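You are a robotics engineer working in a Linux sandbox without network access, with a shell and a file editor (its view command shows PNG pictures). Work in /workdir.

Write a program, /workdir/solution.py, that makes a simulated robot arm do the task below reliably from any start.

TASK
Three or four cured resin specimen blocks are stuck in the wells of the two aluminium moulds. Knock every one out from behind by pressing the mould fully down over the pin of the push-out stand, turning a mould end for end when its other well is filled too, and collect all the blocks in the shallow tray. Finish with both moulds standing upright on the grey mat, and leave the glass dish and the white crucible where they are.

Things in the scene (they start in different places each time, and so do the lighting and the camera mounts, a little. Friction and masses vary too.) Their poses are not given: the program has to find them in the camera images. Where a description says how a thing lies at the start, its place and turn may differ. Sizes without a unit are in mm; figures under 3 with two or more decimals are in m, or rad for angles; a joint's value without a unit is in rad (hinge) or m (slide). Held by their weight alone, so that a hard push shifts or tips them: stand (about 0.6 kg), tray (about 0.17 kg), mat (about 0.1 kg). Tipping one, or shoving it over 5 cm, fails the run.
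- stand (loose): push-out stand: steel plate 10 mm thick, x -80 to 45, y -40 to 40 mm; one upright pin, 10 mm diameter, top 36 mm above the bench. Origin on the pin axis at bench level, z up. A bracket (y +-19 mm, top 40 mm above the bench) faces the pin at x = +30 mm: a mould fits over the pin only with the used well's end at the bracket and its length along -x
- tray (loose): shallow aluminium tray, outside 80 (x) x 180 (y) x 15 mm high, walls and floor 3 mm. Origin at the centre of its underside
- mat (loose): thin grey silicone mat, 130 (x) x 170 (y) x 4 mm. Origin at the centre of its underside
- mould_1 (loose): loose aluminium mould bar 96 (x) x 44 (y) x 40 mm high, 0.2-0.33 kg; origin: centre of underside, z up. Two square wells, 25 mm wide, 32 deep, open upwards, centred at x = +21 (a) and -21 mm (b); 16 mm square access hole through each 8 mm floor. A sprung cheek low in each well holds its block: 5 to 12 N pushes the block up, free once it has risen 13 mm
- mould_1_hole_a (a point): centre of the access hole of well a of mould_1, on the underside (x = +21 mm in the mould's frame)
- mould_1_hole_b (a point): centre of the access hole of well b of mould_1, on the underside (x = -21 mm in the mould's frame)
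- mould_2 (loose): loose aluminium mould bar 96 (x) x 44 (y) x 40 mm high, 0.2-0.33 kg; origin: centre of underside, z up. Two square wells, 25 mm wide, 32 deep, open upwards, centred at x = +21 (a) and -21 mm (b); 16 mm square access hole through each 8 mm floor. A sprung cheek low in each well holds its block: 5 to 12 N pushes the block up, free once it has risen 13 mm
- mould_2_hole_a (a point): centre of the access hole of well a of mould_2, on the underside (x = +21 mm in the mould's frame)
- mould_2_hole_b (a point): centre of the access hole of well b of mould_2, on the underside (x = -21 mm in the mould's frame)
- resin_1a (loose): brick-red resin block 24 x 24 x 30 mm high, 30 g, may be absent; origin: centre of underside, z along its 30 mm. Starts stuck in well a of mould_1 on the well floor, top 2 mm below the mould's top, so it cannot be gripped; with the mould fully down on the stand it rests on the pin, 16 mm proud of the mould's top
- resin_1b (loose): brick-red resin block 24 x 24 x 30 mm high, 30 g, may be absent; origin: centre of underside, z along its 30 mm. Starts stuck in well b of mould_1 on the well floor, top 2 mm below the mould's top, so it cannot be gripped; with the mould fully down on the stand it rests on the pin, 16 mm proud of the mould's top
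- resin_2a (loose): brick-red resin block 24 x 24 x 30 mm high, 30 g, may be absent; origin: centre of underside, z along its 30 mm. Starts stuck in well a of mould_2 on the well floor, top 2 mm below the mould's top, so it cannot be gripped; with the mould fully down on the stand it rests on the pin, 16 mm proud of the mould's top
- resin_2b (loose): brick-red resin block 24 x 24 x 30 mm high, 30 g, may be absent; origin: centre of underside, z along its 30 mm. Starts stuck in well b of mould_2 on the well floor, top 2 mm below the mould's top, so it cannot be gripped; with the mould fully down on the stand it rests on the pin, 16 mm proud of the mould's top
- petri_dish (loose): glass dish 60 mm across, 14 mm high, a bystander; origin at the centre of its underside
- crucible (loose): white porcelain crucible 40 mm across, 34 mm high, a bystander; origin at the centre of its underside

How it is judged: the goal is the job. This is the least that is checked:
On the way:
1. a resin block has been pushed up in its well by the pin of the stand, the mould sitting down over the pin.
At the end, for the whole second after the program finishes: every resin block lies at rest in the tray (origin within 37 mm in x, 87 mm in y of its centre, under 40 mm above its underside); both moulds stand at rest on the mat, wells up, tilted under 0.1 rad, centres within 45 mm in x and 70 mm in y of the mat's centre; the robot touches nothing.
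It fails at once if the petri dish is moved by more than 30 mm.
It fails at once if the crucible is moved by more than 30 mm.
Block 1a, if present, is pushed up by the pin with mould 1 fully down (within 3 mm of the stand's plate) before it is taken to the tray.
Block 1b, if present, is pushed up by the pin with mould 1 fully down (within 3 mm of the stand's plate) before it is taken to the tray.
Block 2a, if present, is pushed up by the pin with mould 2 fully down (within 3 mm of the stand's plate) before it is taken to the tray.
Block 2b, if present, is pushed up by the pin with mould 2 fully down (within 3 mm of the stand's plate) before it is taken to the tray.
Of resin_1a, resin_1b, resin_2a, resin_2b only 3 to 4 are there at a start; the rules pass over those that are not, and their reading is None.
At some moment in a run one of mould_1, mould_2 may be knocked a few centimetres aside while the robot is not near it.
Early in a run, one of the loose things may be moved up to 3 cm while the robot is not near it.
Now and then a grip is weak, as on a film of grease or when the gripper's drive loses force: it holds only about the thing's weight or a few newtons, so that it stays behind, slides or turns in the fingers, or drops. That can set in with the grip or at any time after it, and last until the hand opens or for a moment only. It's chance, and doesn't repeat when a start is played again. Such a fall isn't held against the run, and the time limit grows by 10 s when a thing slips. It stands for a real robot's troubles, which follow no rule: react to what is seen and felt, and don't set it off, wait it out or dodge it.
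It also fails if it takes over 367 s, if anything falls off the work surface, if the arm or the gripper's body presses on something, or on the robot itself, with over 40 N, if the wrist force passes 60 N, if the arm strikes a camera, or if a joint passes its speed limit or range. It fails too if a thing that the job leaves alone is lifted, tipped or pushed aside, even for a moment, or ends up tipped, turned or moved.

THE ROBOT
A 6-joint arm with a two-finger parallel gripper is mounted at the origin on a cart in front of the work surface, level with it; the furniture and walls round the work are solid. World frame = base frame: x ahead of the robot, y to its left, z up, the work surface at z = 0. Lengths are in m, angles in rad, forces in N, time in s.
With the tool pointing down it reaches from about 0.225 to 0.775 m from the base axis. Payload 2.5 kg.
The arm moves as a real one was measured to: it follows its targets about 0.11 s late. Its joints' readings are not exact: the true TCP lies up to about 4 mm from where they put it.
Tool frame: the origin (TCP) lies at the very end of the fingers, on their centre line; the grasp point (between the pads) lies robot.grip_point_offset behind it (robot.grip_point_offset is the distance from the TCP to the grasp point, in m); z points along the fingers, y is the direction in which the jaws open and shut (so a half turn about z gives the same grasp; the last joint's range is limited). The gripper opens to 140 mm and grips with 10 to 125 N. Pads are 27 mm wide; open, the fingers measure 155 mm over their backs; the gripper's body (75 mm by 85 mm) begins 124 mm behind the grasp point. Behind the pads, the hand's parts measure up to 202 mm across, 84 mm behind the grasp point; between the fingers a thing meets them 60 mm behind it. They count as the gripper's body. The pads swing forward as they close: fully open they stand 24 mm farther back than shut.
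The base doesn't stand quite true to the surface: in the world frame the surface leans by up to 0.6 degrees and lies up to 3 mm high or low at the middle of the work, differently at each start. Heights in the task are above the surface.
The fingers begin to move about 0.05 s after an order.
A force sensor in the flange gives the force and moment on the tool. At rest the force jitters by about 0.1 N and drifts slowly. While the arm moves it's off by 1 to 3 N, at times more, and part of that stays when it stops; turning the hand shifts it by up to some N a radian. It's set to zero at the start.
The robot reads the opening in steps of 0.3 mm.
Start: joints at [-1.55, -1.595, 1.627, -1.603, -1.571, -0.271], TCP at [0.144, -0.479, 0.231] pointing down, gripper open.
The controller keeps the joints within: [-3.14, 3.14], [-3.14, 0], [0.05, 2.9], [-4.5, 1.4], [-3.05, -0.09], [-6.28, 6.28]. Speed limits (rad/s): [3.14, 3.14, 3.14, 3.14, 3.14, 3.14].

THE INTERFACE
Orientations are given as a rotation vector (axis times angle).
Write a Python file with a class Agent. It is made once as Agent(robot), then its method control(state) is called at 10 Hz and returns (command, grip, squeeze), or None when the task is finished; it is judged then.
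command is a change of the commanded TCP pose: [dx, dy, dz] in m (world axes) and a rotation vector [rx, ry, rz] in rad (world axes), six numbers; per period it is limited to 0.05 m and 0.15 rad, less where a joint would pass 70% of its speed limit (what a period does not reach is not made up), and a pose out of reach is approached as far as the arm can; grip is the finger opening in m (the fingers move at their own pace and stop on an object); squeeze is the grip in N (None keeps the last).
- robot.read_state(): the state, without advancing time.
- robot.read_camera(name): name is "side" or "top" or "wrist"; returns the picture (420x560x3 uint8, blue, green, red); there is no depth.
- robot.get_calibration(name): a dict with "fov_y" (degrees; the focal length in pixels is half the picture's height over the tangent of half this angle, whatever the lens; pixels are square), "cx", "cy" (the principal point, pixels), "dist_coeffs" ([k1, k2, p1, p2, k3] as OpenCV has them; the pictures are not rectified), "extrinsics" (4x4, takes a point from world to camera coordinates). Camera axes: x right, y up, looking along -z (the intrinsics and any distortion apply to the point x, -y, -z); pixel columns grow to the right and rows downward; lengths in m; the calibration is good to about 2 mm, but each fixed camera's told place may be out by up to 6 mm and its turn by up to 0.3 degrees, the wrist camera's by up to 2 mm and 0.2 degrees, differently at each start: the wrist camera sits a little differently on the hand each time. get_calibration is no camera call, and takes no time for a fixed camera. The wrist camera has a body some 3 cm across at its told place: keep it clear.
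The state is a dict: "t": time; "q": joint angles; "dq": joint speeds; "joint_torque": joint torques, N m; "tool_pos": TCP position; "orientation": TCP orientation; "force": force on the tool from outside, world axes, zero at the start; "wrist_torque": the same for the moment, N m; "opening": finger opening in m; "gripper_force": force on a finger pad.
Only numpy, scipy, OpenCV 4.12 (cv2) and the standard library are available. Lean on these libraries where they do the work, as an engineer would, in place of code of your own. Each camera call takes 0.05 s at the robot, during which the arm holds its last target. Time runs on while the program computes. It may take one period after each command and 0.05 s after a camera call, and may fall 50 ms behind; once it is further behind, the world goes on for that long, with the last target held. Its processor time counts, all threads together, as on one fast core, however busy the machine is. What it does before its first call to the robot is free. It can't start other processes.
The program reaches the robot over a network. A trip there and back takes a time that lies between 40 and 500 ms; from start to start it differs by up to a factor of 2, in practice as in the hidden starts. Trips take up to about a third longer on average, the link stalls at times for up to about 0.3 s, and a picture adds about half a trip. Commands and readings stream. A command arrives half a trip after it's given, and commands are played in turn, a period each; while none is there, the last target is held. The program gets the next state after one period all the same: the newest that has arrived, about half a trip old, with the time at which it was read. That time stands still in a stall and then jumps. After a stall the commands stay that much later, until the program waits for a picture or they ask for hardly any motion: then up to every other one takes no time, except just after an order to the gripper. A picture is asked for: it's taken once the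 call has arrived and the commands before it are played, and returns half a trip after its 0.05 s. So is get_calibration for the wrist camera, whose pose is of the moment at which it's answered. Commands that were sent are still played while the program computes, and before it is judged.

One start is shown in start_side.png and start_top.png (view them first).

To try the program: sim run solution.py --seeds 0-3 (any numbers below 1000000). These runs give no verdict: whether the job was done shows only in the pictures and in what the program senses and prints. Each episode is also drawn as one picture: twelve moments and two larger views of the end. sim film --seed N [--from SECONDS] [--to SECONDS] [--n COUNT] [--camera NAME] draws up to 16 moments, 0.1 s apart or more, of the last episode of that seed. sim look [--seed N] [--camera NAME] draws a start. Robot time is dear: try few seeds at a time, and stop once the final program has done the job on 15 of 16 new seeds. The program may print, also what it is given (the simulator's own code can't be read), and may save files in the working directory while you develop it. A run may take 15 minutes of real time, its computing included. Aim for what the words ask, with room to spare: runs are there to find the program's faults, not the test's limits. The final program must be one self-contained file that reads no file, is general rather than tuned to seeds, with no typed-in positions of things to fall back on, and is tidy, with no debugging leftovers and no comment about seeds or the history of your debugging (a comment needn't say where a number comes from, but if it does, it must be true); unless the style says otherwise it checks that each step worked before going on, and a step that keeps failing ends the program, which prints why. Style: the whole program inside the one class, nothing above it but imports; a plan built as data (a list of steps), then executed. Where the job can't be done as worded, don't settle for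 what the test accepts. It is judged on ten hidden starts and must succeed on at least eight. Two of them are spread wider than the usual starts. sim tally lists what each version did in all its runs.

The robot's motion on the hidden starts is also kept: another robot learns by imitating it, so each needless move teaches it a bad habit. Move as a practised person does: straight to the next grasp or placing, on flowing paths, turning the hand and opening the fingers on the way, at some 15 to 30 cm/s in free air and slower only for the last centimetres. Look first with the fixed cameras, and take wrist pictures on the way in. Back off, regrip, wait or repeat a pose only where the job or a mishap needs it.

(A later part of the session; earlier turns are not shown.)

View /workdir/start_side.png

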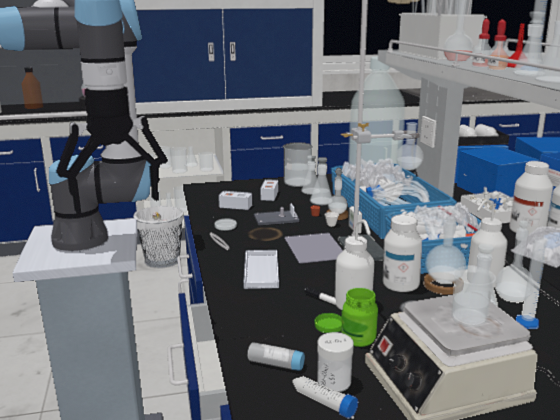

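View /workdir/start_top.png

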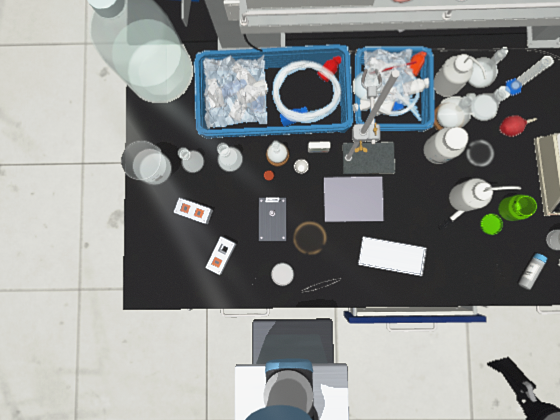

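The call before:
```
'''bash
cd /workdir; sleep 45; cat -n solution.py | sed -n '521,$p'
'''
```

```text
   521	    def close(self, squeeze):
   522	        """Shut the jaws; returns the width at which they stop."""
   523	        start, self.opening, self.squeeze = self.opening, 0.0, squeeze
   524	        for _ in range(30):
   525	            before = self.state
   526	            yield self.command(self.target)
   527	            width = self.state["opening"]
   528	            still = self.state["t"] > before["t"] + 0.04 and abs(width - before["opening"]) < 0.0005
   529	            if self.arrived() and width < start - 0.003 and (still or self.state["gripper_force"] > 0.8 * squeeze):
   530	                break
   531	        self.last_felt = self.hand()
   532	        return self.state["opening"]
   533	
   534	    def release(self, opening):
   535	        """Ease off any push and open the jaws."""
   536	        self.held = self.block_hang = None
   537	        push = self.state["tool_pos"][2] - self.target[2]
   538	        if push > 0.001 and self.opening == 0:
   539	            yield self.command(self.raised(self.target, push - 0.0005))
   540	        self.opening = opening
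   541	        for _ in range(2):
   542	            yield self.command(self.target)
   543	
   544	    def check_hold(self):
   545	        """If what was in the hand is gone, note where, brake and raise Mishap."""
   546	        mould = self.held
   547	        if self.state["gripper_force"] > 0.3:
   548	            self.last_felt = self.hand()
   549	        if self.state["opening"] > (0.036 if mould else 0.016 if self.block_hang is not None else -1):
   550	            return
   551	        if mould:
   552	            mould.pose = self.level(self.last_felt @ self.in_hand)
   553	            mould.pose[2, 3], mould.astray = self.stand[2, 3], True
   554	        else:
   555	            self.lost_block = self.last_felt
   556	        self.held = self.block_hang = None
   557	        for share in (0.6, 0.4):
   558	            yield self.command(self.target + share * self.last_move * [1, 1, self.last_move[2] > 0, 1, 1, 1])
   559	        raise self.Mishap(f"the {'mould' if mould else 'block'} slipped out of the fingers")
   560	
   561	    # ---------------------------------------------------------------- finding things
   562	
   563	    def top_view(self):
   564	        return self.make_view("top", self.robot.read_camera("top"), self.calibration["top"]["extrinsics"])
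   565	
   566	    def wrist_view(self):
   567	        """A wrist picture taken at rest, with the hand's own parts masked."""
   568	        for _ in range(5):
   569	            yield self.command(self.target)
   570	            picture = self.robot.read_camera("wrist")
   571	            self.state = self.robot.read_state()
   572	            if np.abs(self.state["dq"]).max() < 0.02:
   573	                break
   574	        hand = self.hand()
   575	        actual = self.target_of(hand, self.target[3])
   576	        if np.linalg.norm(actual[:3] - self.target[:3]) > 0.002 or np.linalg.norm(actual[3:] - self.target[3:]) > 0.01:
   577	            self.target = actual
   578	        yield from self.check_hold()
   579	        view = self.make_view("wrist", picture, self.hand_to_camera @ np.linalg.inv(hand))
   580	        view.hand = hand
   581	        self.hide_hand(view, hand, self.state["opening"])
   582	        return view
   583	
   584	    def find_on_bench(self, view, kind):
   585	        """Poses of the things of this kind within the arm's reach, best first."""
   586	        near, far = self.REACH
   587	        poses = []
   588	        for guess in self.search(view, kind, self.frame(((near + far) / 2, 0, 0)), ((far - near) / 2, 0.8 * far),
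   589	                                 np.radians(np.arange(-90, 90, 5)), count=5, step=0.003):
   590	            fit = self.fit([view], kind, guess, (0.005, 0.005, 0.003, 0.1, 1e-4, 1e-4), (3, 2))
   591	            if not self.shows(view, kind, fit.pose) or kind == "mould's top" and not self.filled_wells(view, fit.pose):
   592	                continue
   593	            if fit.support > 0.55 and all(self.distance(fit.pose, pose) > 0.04 for pose in poses):
   594	                poses.append(self.level(fit.pose))
   595	        return poses
   596	
   597	    def find_clutter(self, view):
   598	        """Points, as high as a small vessel, where unnamed things stand out from the dark bench: all, and the red ones."""
   599	        for mould in self.moulds:
   600	            self.hide_box(view, "mould", mould.pose, margin=3)
   601	        grid = self.bench_grid() + (0, 0, 0.035)
   602	        shade, red, free = (self.look_up(view, image, np.eye(4), grid) for image in (self.channel(view, "stand"), view.red, view.free))
   603	        bright, red = (shade > 1.8 * np.percentile(shade, 30)) & (free > 0), (red > 125) & (free > 0)
   604	        return grid[bright | red], grid[red]
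   605	
   606	    def candidates(self, view, kind, guess, half, turn):
   607	        """Fits of a level thing in a wrist picture: at the guess if that is plainly right, else also from a search
   608	        within half (m) and turn (degrees) of it. Fits at an unlikely height score less."""
   609	        def fits(pose):
   610	            for reaches in ((5, 3, 2), (2, 2))[:1 + (kind == "mould")]:
   611	                fit = self.fit([view], kind, pose, (0.005, 0.005, 0.003, 0.1, 0.004, 0.004), reaches)
   612	                fit.score -= 20 * max(abs(fit.pose[2, 3] - guess[2, 3]) - 0.007, 0)
   613	                yield fit
   614	
   615	        found = []
   616	        for fit in fits(guess):
   617	            if fit.support > 0.85 and fit.spread < 0.0005 and fit.score > {"mould": 1.2, "stand": 1, "tray": 0, "mat": 0}.get(kind, 2):
   618	                return [fit]
   619	            found.append(fit)
   620	        turns = np.radians(np.arange(-turn, turn + 1, 4))
   621	        return found + [fit for pose in self.search(view, kind, guess, (half, half), turns, count=2) for fit in fits(pose)]
   622	
   623	    def locate(self, view, kind, guess):
   624	        """The tray's or the mat's pose from a wrist picture."""
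   625	        best = max(self.candidates(view, kind, guess, 0.05, 24), key=lambda fit: fit.score)
   626	        if best.support < 0.5:
   627	            raise self.Mishap(f"the wrist camera does not show the {kind}")
   628	        return self.level(best.pose)
   629	
   630	    def locate_mould(self, view, mould, least):
   631	        """Look for a mould standing level near its last pose; returns the score, and updates the pose if that reaches least."""
   632	        others = [other.pose for other in self.moulds if other is not mould and other is not self.held]
   633	        half, turn = (0.1, 88) if mould.astray else (0.07, 60)
   634	        fits = [fit for fit in self.candidates(view, "mould", mould.pose, half, turn)
   635	                if all(self.distance(fit.pose, pose) > 0.035 for pose in others)]
   636	        best = max(fits, key=lambda fit: fit.score, default=SimpleNamespace(score=0.0))
   637	        if best.score >= least:
   638	            mould.pose = self.level(best.pose)
   639	        return best.score
   640	
   641	    def look_at_mould(self, mould):
   642	        """Go over a mould, measure how it lies and see which wells are filled; returns the view from above."""
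   643	        hover = self.above(mould.pose, self.LOOK_HEIGHT + 0.025 * mould.astray, self.grasp_yaw(mould))
   644	        yield from self.travel(hover, self.MOULD_OPENING, None if mould.astray else self.stand[2, 3] + 0.07)
   645	        view = yield from self.wrist_view()
   646	        if self.locate_mould(view, mould, least=0.4) < (1.05 if mould.astray else self.SURE):
   647	            mould.astray = True
   648	            along = self.frame((*mould.pose[:2, 3], self.stand[2, 3]), self.nearest_yaw(self.yaw_of(mould.pose), np.pi))
   649	            inwards = np.copysign(0.11, along[:2, 1] @ ((np.mean(self.REACH), 0) - along[:2, 3]))
   650	            yield from self.travel(self.above(along @ self.frame((-0.05, inwards, 0)), self.LOOK_HEIGHT + 0.025))
   651	            self.locate_astray([view, (yield from self.wrist_view())], mould)
   652	        if mould.pose[2, 2] > self.UPRIGHT:
   653	            mould.stuck = self.filled_wells(view, mould.pose)
   654	        return view
   655	
   656	    def locate_astray(self, views, mould):
   657	        """Update the pose of a mould that may lie any way up, from pictures taken from two sides."""
   658	        middle = self.frame((0, 0, self.MOULD_TOP / 2))
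   659	        turned = lambda pose, pitch, roll: pose @ middle @ self.frame(pitch=pitch, roll=roll) @ np.linalg.inv(middle)
   660	        slack, fits = (0.01, 0.01, 0.01, 0.1, 0.15, 0.2), []
   661	        for pitch, roll in np.radians(((0, 0), (0, 90), (16, 0), (-16, 0), (0, 22), (0, -22), (0, 45), (16, 90), (-16, 90))):
   662	            guess = turned(self.level(mould.pose), pitch, roll)
   663	            guess[2, 3] += self.stand[2, 3] + 0.005 - self.surface("mould", guess)[:, 2].min()
   664	            for view in views:
   665	                for pose in self.search(view, "mould", guess, (0.08, 0.08), np.radians(np.arange(-90, 90, 6))):
   666	                    fits.append(self.fit(views, "mould", pose, slack, (9, 5, 2)))
   667	        apart = lambda pose: all(self.distance(pose, other.pose) > 0.035 for other in self.moulds if other is not mould)
   668	        fits = sorted((fit for fit in fits if apart(fit.pose)), key=lambda fit: -fit.score)
   669	        fits += [self.fit(views, "mould", turned(fit.pose, 0, quarter * np.pi / 2), slack) for fit in fits[:2] for quarter in range(4)]
   670	        best = max(fits, key=lambda fit: fit.score, default=None)
   671	        if best is None or best.score < 0.7:
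   672	            guesses = [pose for view in views for pose in self.search(
   673	                view, "mould", self.level(mould.pose), (0.2, 0.2), np.radians(np.arange(-90, 90, 6)), count=3, step=0.003)]
   674	            fits = [self.fit(views, "mould", pose, slack, (9, 5, 2)) for pose in guesses if apart(pose)]
   675	            if fits:
   676	                mould.pose = self.level(max(fits, key=lambda fit: fit.score).pose)
   677	                mould.pose[2, 3] = self.stand[2, 3]
   678	            raise self.Mishap("the mould is not where it was expected")
   679	        mould.pose = best.pose
   680	
   681	    def locate_stand(self, hover):
   682	        """Measure the held mould and the stand in one picture, so that the camera's own error cancels."""
   683	        for _ in range(3):
   684	            view = yield from self.wrist_view()
   685	            self.measure_held(view, exact=True)
   686	            best = max(self.candidates(view, "stand", self.stand, 0.045, 24), key=lambda fit: fit.score)
   687	            if best.score > 0.5:
   688	                shift = self.distance(best.pose, self.stand)
   689	                self.stand = self.level(best.pose)
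   690	                if best.score > 0.68 and best.spread < 0.0005 and shift < 0.02:
   691	                    return view
   692	                yield from self.move((hover(), self.NEAR))
   693	            else:
   694	                yield from self.move((self.target_of(self.hand() @ self.frame((-0.035, 0, 0.01)), self.target[3]), self.NEAR))
   695	        raise self.Mishap("the wrist camera does not show the stand clearly")
   696	
   697	    def measure_held(self, view, exact):
   698	        """Update the held mould's pose in the hand, and mask it in the view. Unless exact, a faint outline will do."""
   699	        best = self.fit([view], "mould", view.hand @ self.in_hand, (0.003, 0.002, 0.002, 0.01, 0.01, 0.003))
   700	        if best.score < 0.9:
   701	            pads = self.frame((0, 0, 0.012))
   702	            for drop, pitch in itertools.product((0, 0.007, 0.014, -0.012), np.radians((0, 8, -8, 18, -18, 30, -30))):
   703	                guess = view.hand @ pads @ self.frame((0, 0, -drop), pitch=pitch) @ np.linalg.inv(pads) @ self.in_hand
   704	                fit = self.fit([view], "mould", guess, (0.006, 0.001, 0.006, 0.01, 0.1, 0.003), (8, 4, 2))
   705	                if fit.score > best.score + 0.05:
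   706	                    best = fit
   707	        seen = best.score > (0.65 if exact else 0.4)
   708	        if seen:
   709	            self.in_hand = np.linalg.inv(view.hand) @ best.pose
   710	        overlap = self.apply(self.in_hand, (0, 0, self.MOULD_TOP))[2]
   711	        if not seen or self.in_hand[2, 2] < np.cos(np.radians(20)) or exact and overlap < 0.011:
   712	            self.held.astray = True
   713	            raise self.Mishap("the mould has shifted too far in the fingers")
   714	        if exact:
   715	            self.jaw_offset = self.in_hand[1, 3]
   716	        self.held.stuck = self.filled_wells(view, best.pose)
   717	        self.hide_box(view, "mould", best.pose)
   718	
   719	    def check_parked(self, view):
   720	        """Whether this picture shows a parked mould knocked out of place; if so it is to be parked again."""
   721	        for mould in self.moulds:
   722	            before = mould.pose
   723	            if mould.parked and self.shows(view, "mould", mould.pose):
   724	                self.locate_mould(view, mould, least=1.0)
   725	                mould.parked = self.distance(before, mould.pose) < 0.012 or self.well_placed(mould)
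   726	                if not mould.parked:
   727	                    return True
   728	        return False
   729	
   730	    def well_placed(self, mould):
   731	        """Whether a mould stands wholly on its own half of the mat."""
   732	        x, y, _ = self.apply(np.linalg.inv(self.mat), self.surface("mould", mould.pose)).T
   733	        (half_x, half_y, _), side = self.BOX["mat"][1], np.sign(y.mean())
   734	        return np.abs(x).max() < half_x + 0.004 and 0.004 < (side * y).min() and (side * y).max() < half_y + 0.002
   735	
   736	    def search_block(self):
   737	        """Look for the lost block, first from over the place of the loss; returns its rough pose and the last view."""
   738	        yaw = self.target[3]
   739	        for place, back, height in ((self.lost_block, 0.0, 0.10), (self.lost_block, 0.10, 0.13),
   740	                                    (self.tray, 0.03, 0.13), (self.stand, 0.03, 0.13)):
   741	            place = self.frame((*place[:2, 3], self.stand[2, 3]), yaw) @ self.frame((-back, 0, 0))
   742	            yield from self.travel(self.above(place, height, yaw), self.MOULD_OPENING)
   743	            view = yield from self.wrist_view()
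   744	            for mould in self.moulds:
   745	                if not mould.parked and self.distance(mould.pose, place) < 0.2:
   746	                    self.locate_mould(view, mould, least=1.0)
   747	            poses = self.loose_blocks(view)
   748	            if poses:
   749	                return min(poses, key=lambda pose: self.distance(pose, self.lost_block)), view
< truncated lines 230-304 >
...her a thing's middle is in the picture and not masked."""
   825	        return self.look_up(view, view.free, pose, [np.mean(self.BOX[kind], axis=0)])[0] > 0
   826	
   827	    def hide(self, view, points, margin=2):
   828	        """Mask the points' convex hull, grown by margin pixels."""
   829	        hull = cv2.convexHull(np.rint(self.project(view, points)).astype(np.int32))
   830	        cv2.fillConvexPoly(view.free, hull, 0)
   831	        cv2.polylines(view.free, [hull], True, 0, 2 * margin)
   832	
   833	    def hide_box(self, view, kind, pose, margin=2):
   834	        self.hide(view, self.apply(pose, list(itertools.product(*zip(*self.BOX[kind])))), margin)
   835	
   836	    def hide_hand(self, view, hand, opening):
   837	        gap, tip = opening / 2, self.pad_setback(opening)
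   838	        sections = [(0.0135, gap, gap + 0.008, tip), (0.0135, gap, gap + 0.020, tip + 0.038),
   839	                    (0.0135, gap, gap + 0.032, tip + 0.050), (0.016, 0.012, 0.062, 0.140)]
   840	        for side, pair in itertools.product((1, -1), zip(sections, sections[1:])):
   841	            self.hide(view, self.apply(hand, [(x, side * y, z) for half, *span, z in pair for x in (half, -half) for y in span]))
   842	        self.hide(view, self.apply(hand, list(itertools.product((-0.018, 0.018), (-0.045, 0.045), (0.143, 0.170)))))
   843	
   844	    def edges(self, view, kind, pose, spacing):
   845	        """A thing's visible edges: (points in its own frame, normal in the picture towards the bright side, on outline).
   846	
   847	        Besides its outline, a mould has inner edges: those between its faces, and the rims of its wells and holes.
   848	        The stand's are the rims of its screw heads.
   849	        """
   850	        ends = np.array(self.BOX[kind])
   851	        eye = self.apply(np.linalg.inv(pose), view.eye)
   852	        facing = np.array([eye < ends[0], eye > ends[1]], int)
   853	        in_picture = lambda points: self.project(view, self.apply(pose, points))
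   854	        lines = []
   855	        for along, i, j in itertools.product(range(3), (0, 1), (0, 1)):
   856	            u, v = (along + 1) % 3, (along + 2) % 3
   857	            line = ends.copy()
   858	            line[:, u], line[:, v] = ends[i, u], ends[j, v]
   859	            if facing[i, u] + facing[j, v] == 1:
   860	                lines.append((line, ends.mean(0), True))
   861	            elif facing[i, u] and facing[j, v] and kind == "mould":
   862	                lines.append((line, ends.mean(0), False))
   863	        for face, half in ((0, 0.008), (1, 0.0125)):
   864	            for x in (self.WELL_X, -self.WELL_X) if kind == "mould" and facing[face, 2] else ():
   865	                centre = np.array([x, 0, ends[face, 2]])
   866	                rim = centre + half * np.array([(1, 1, 0), (1, -1, 0), (-1, -1, 0), (-1, 1, 0), (1, 1, 0)])
   867	                lines += [(rim[k:k + 2], rim[k] + rim[k + 1] - centre, False) for k in range(4)]
   868	        hull = cv2.convexHull(in_picture(list(itertools.product(*ends.T))).astype(np.float32))
   869	        found = []
   870	        for line, bright, outer in lines:
   871	            a, b, towards = in_picture([*line, bright])
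   872	            length = np.linalg.norm(b - a)
   873	            count = min(int((length - 3) / spacing), 200)
   874	            if count > 0 and (outer or cv2.pointPolygonTest(hull, tuple((a + b) / 2), True) > 3.5):
   875	                normal = np.array([a[1] - b[1], b[0] - a[0]]) / length
   876	                share = (1.5 + (length - 3) * (np.arange(count) + 0.5) / count) / length
   877	                found.append((line[0] + share[:, None] * (line[1] - line[0]), np.copysign(1, normal @ (towards - a)) * normal, outer))
   878	        for screw, angle in itertools.product(self.SCREWS if kind == "stand" and spacing < 4 else (), np.arange(12) * np.pi / 6):
   879	            point = screw + self.SCREW_RADIUS * np.array([np.cos(angle), np.sin(angle), 0])
   880	            inwards = np.diff(in_picture([point, screw]), axis=0)[0]
   881	            if np.linalg.norm(inwards) > 2:
   882	                found.append((point[None], inwards / np.linalg.norm(inwards), False))
   883	        return found
   884	
   885	    @staticmethod
   886	    def channel(view, kind):
   887	        """The image in which a thing is brighter than its surroundings.
   888	
   889	        For the tray it is capped, so that only the border with the dark bench shows and not the inner walls. For the
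   890	        dark stand, brown stains are taken out.
   891	        """
   892	        if kind == "tray":
   893	            return np.minimum(view.grey, 2.4 * np.percentile(view.grey[::8, ::8], 35) + 10)
   894	        if "block" in kind:
   895	            return view.red + 50
   896	        if kind == "stand":
   897	            return np.maximum(view.grey - 1.1 * np.maximum(view.colour[..., 2] - view.colour[..., 0], 0), view.grey / 3)
   898	        return view.grey
   899	
   900	    @staticmethod
   901	    def reversed_weight(kind):
   902	        """What an edge counts for if it is bright on the wrong side, as a shaded mould's is on a sunlit mat."""
   903	        return 0.5 if kind == "mould" else 0.0
   904	
   905	    def search(self, view, kind, guess, half, turns, count=1, step=0.002):
   906	        """The best matches of the box's outline, slid within +-half of the guess and turned by each of turns."""
   907	        middle = self.apply(guess, np.mean(self.BOX[kind], axis=0))
   908	        margin = int(np.linalg.norm(np.ptp(self.BOX[kind], axis=0)) / 2 / step) + 12
   909	        cols, rows = 2 * np.rint(np.divide(half, step)).astype(int) + 1
   910	        origin = middle - step * np.array([cols // 2 + margin, rows // 2 + margin, 0])
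   911	        to_picture = view.matrix @ np.array([[step, 0, origin[0]], [0, step, origin[1]], [0, 0, origin[2]], [0, 0, 1]])
   912	        plan = SimpleNamespace(matrix=np.linalg.inv(to_picture) @ view.matrix, eye=view.eye)
   913	        warp = lambda image: cv2.warpPerspective(image, to_picture, (cols + 2 * margin, rows + 2 * margin),
   914	                                                 flags=cv2.INTER_LINEAR | cv2.WARP_INVERSE_MAP)
   915	        level = cv2.GaussianBlur(warp(np.log(self.channel(view, kind) + 10)), (0, 0), 0.9)
   916	        gx, gy = (cv2.Sobel(level, cv2.CV_32F, *order) for order in ((1, 0), (0, 1)))
   917	        hidden = cv2.erode(warp(view.free), None) == 0
   918	        best, best_turn = np.zeros((rows, cols), np.float32), np.zeros((rows, cols))
   919	        placed = lambda place, turn: self.frame(place, turn) @ self.frame(-middle) @ guess
   920	        for turn in turns:
   921	            pose = placed(middle, turn)
   922	            total, samples = np.zeros_like(best), 0
   923	            for points, normal, _ in self.edges(plan, kind, pose, 4):
   924	                nx, ny = map(float, normal)
   925	                across = gx * nx + gy * ny
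   926	                match = np.clip(np.abs(across) - 1.5 * np.abs(gx * ny - gy * nx), 0, 1)
   927	                match[across < 0] *= self.reversed_weight(kind)
   928	                match[hidden] = 0.3
   929	                offsets = self.project(plan, self.apply(pose, points)) - self.project(plan, middle)
   930	                for col, row in np.clip(np.rint(offsets).astype(int) + margin, 0, 2 * margin):
   931	                    total += match[row:row + rows, col:col + cols]
   932	                samples += len(points)
   933	            total /= samples
   934	            best_turn[total > best] = turn
   935	            best = np.maximum(best, total)
   936	        found = []
   937	        for _ in range(count):
   938	            col, row = cv2.minMaxLoc(best)[3]
   939	            found.append(placed(origin + step * np.array([col + margin, row + margin, 0]), best_turn[row, col]))
   940	            cv2.circle(best, (col, row), int(min(half) / 6 / step), 0, -1)
   941	        return found
   942	
   943	    def match_edges(self, view, kind, pose, reach):
   944	        """Points on the box's unhidden edges, each with the picture's edge within reach pixels across it, if any."""
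   945	        edges = self.edges(view, kind, pose, 2) or [(np.zeros((1, 3)), np.zeros(2), True)]
   946	        points = np.concatenate([edge[0] for edge in edges])
   947	        normals, outer = (np.repeat([edge[k] for edge in edges], [len(edge[0]) for edge in edges], axis=0) for k in (1, 2))
   948	        pixels = self.project(view, self.apply(pose, points))
   949	        free = self.sample(view.free, pixels[None])[0] > 0
   950	        offsets = np.arange(-reach - 1.5, reach + 1.6, 0.25)
   951	        profile = self.sample(self.channel(view, kind), pixels[:, None] + offsets[:, None] * normals[:, None])
   952	        rise, offsets = profile[:, 8:] - profile[:, :-8], offsets[4:-4]
   953	        worth = np.where(rise > 0, 1.0, self.reversed_weight(kind))
   954	        rise = np.abs(rise)
   955	        contrast = rise / (profile[:, 8:] + profile[:, :-8] + 20)
   956	        peak = (rise >= np.roll(rise, 1, 1)) & (rise >= np.roll(rise, -1, 1)) & (np.abs(offsets) <= reach)
   957	        peak &= contrast > (0.025 if kind == "mould" else 0.05)
   958	        merit = peak * worth * np.minimum(contrast, 0.15 if kind == "mould" else 0.4) * np.exp(-0.5 * (offsets / reach) ** 2)
   959	        around = np.clip(merit.argmax(1)[:, None] + np.arange(-4, 5), 0, len(offsets) - 1)
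   960	        weight = np.take_along_axis(rise, around, 1)
   961	        weight = np.maximum(weight - 0.6 * weight[:, 4:5], 1e-6)
   962	        targets = pixels + normals * np.average(offsets[around], axis=1, weights=weight)[:, None]
   963	        return SimpleNamespace(view=view, points=points[free], normals=normals[free], outer=outer[free],
   964	                               targets=targets[free], found=merit.any(1)[free])
   965	
   966	    def fit(self, views, kind, guess, slack, reaches=(5, 3, 2)):
   967	        """Fit the box to the pictures' edges. slack: the guess's likely error in its own x, y, z, yaw, pitch and roll.
   968	
   969	        Returns the pose, the share of its unhidden outline that lies on edges in the pictures (support), that share
   970	        plus the evidence of its inner edges (score), and how uncertain its place is (spread). Glare makes aluminium
   971	        look wider by a fraction of a pixel; for a mould that margin is fitted along with the pose.
   972	        """
   973	        middle = self.frame(np.mean(self.BOX[kind], axis=0))
   974	        before, after = guess @ middle, np.linalg.inv(middle)
   975	        moved = lambda x: before @ self.frame(x[:3] * slack[:3], *(x[3:6] * slack[3:])) @ after
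   976	        glare = lambda x: {"mould": 0.4 + 0.15 * x[6], "tray": 0.8}.get(kind, 0.0)
   977	
   978	        def errors(x):
   979	            pose = moved(x)
   980	            return np.concatenate([((self.project(m.view, self.apply(pose, m.points)) - m.targets) * m.normals).sum(1)
   981	                                   - glare(x) * m.outer for m in matches])
   982	
   983	        x = np.zeros(7)
   984	        for reach in reaches:
   985	            matches = [self.match_edges(view, kind, moved(x), reach) for view in views]
   986	            found, outer = (np.concatenate([getattr(m, name) for m in matches]) for name in ("found", "outer"))
   987	            if (found & outer).sum() < 12:
   988	                return SimpleNamespace(pose=guess, support=0.0, score=0.0, spread=1.0)
   989	            damped = lambda e: e / (1 + (5 * e / reach) ** 2) ** 0.4
   990	            result = least_squares(lambda x: np.concatenate([damped(errors(x)[found]) * np.where(outer, 1, 0.8)[found], x]), x, method="lm",
   991	                                   max_nfev=64, xtol=1e-3, ftol=1e-3)
   992	            x = result.x
   993	        on_edge = found & (np.abs(errors(x)) < views[0].tolerance)
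   994	        support = on_edge[outer].mean()
   995	        variance = np.diag(np.linalg.inv(result.jac.T @ result.jac))
   996	        return SimpleNamespace(pose=moved(x), support=support,
   997	                               score=support + (on_edge[~outer] - 0.3).sum() / max(outer.sum(), 150 * len(views)),
   998	                               spread=(np.sqrt(variance[:2]) * slack[:2]).max())
   999	
  1000	    # ---------------------------------------------------------------- geometry
  1001	
  1002	    @staticmethod
  1003	    def frame(xyz=(0, 0, 0), yaw=0.0, pitch=0.0, roll=0.0):
  1004	        pose = np.eye(4)
  1005	        pose[:3, :3] = Rotation.from_euler("ZYX", [yaw, pitch, roll]).as_matrix()
  1006	        pose[:3, 3] = xyz
  1007	        return pose
  1008	
  1009	    @staticmethod
  1010	    def apply(pose, points):
  1011	        return np.asarray(points, float) @ pose[:3, :3].T + pose[:3, 3]
  1012	
  1013	    @staticmethod
  1014	    def yaw_of(pose):
  1015	        return np.arctan2(pose[1, 0], pose[0, 0])
  1016	
  1017	    @staticmethod
  1018	    def distance(pose, other):
  1019	        return np.linalg.norm(pose[:2, 3] - other[:2, 3])
  1020	
  1021	    @staticmethod
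  1022	    def raised(target, height):
  1023	        return target + [0, 0, height, 0, 0, 0]
  1024	
  1025	    @staticmethod
  1026	    def pad_setback(opening):
  1027	        """How far behind the TCP the fingertips stand at this opening."""
  1028	        return 0.1 * (1 - np.sqrt(1 - (opening / 0.2 - 0.05) ** 2))
  1029	
  1030	    def level(self, pose):
  1031	        return self.frame(pose[:3, 3], self.yaw_of(pose))
  1032	
  1033	    def hand(self):
  1034	        """The hand's pose as last read."""
  1035	        pose = self.frame(self.state["tool_pos"])
  1036	        pose[:3, :3] = Rotation.from_rotvec(self.state["orientation"]).as_matrix() @ np.diag([1, -1, -1])
  1037	        return pose
  1038	
  1039	    @staticmethod
  1040	    def target_of(pose, near_yaw):
  1041	        """The target for a hand pose, with its yaw within half a turn of near_yaw."""
  1042	        yaw, pitch, roll = Rotation.from_matrix(pose[:3, :3]).as_euler("ZYX")
  1043	        return np.array([*pose[:3, 3], near_yaw + (yaw - near_yaw + np.pi) % (2 * np.pi) - np.pi, pitch, roll])
  1044	
  1045	    def above(self, pose, height, yaw=None):
  1046	        """The target for the upright hand with its jaws centred over a pose; by default in line with it."""
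  1047	        yaw = self.nearest_yaw(self.yaw_of(pose), np.pi) if yaw is None else yaw
  1048	        return self.target_of(self.frame(pose[:3, 3] + (0, 0, height), yaw) @ self.frame((0, -self.jaw_offset, 0)), yaw)
  1049	
  1050	    def carrying(self, pose):
  1051	        """The target that brings the held mould to a pose."""
  1052	        hand = pose @ np.linalg.inv(self.in_hand)
  1053	        return self.target_of(hand, self.nearest_yaw(self.yaw_of(hand)))
```

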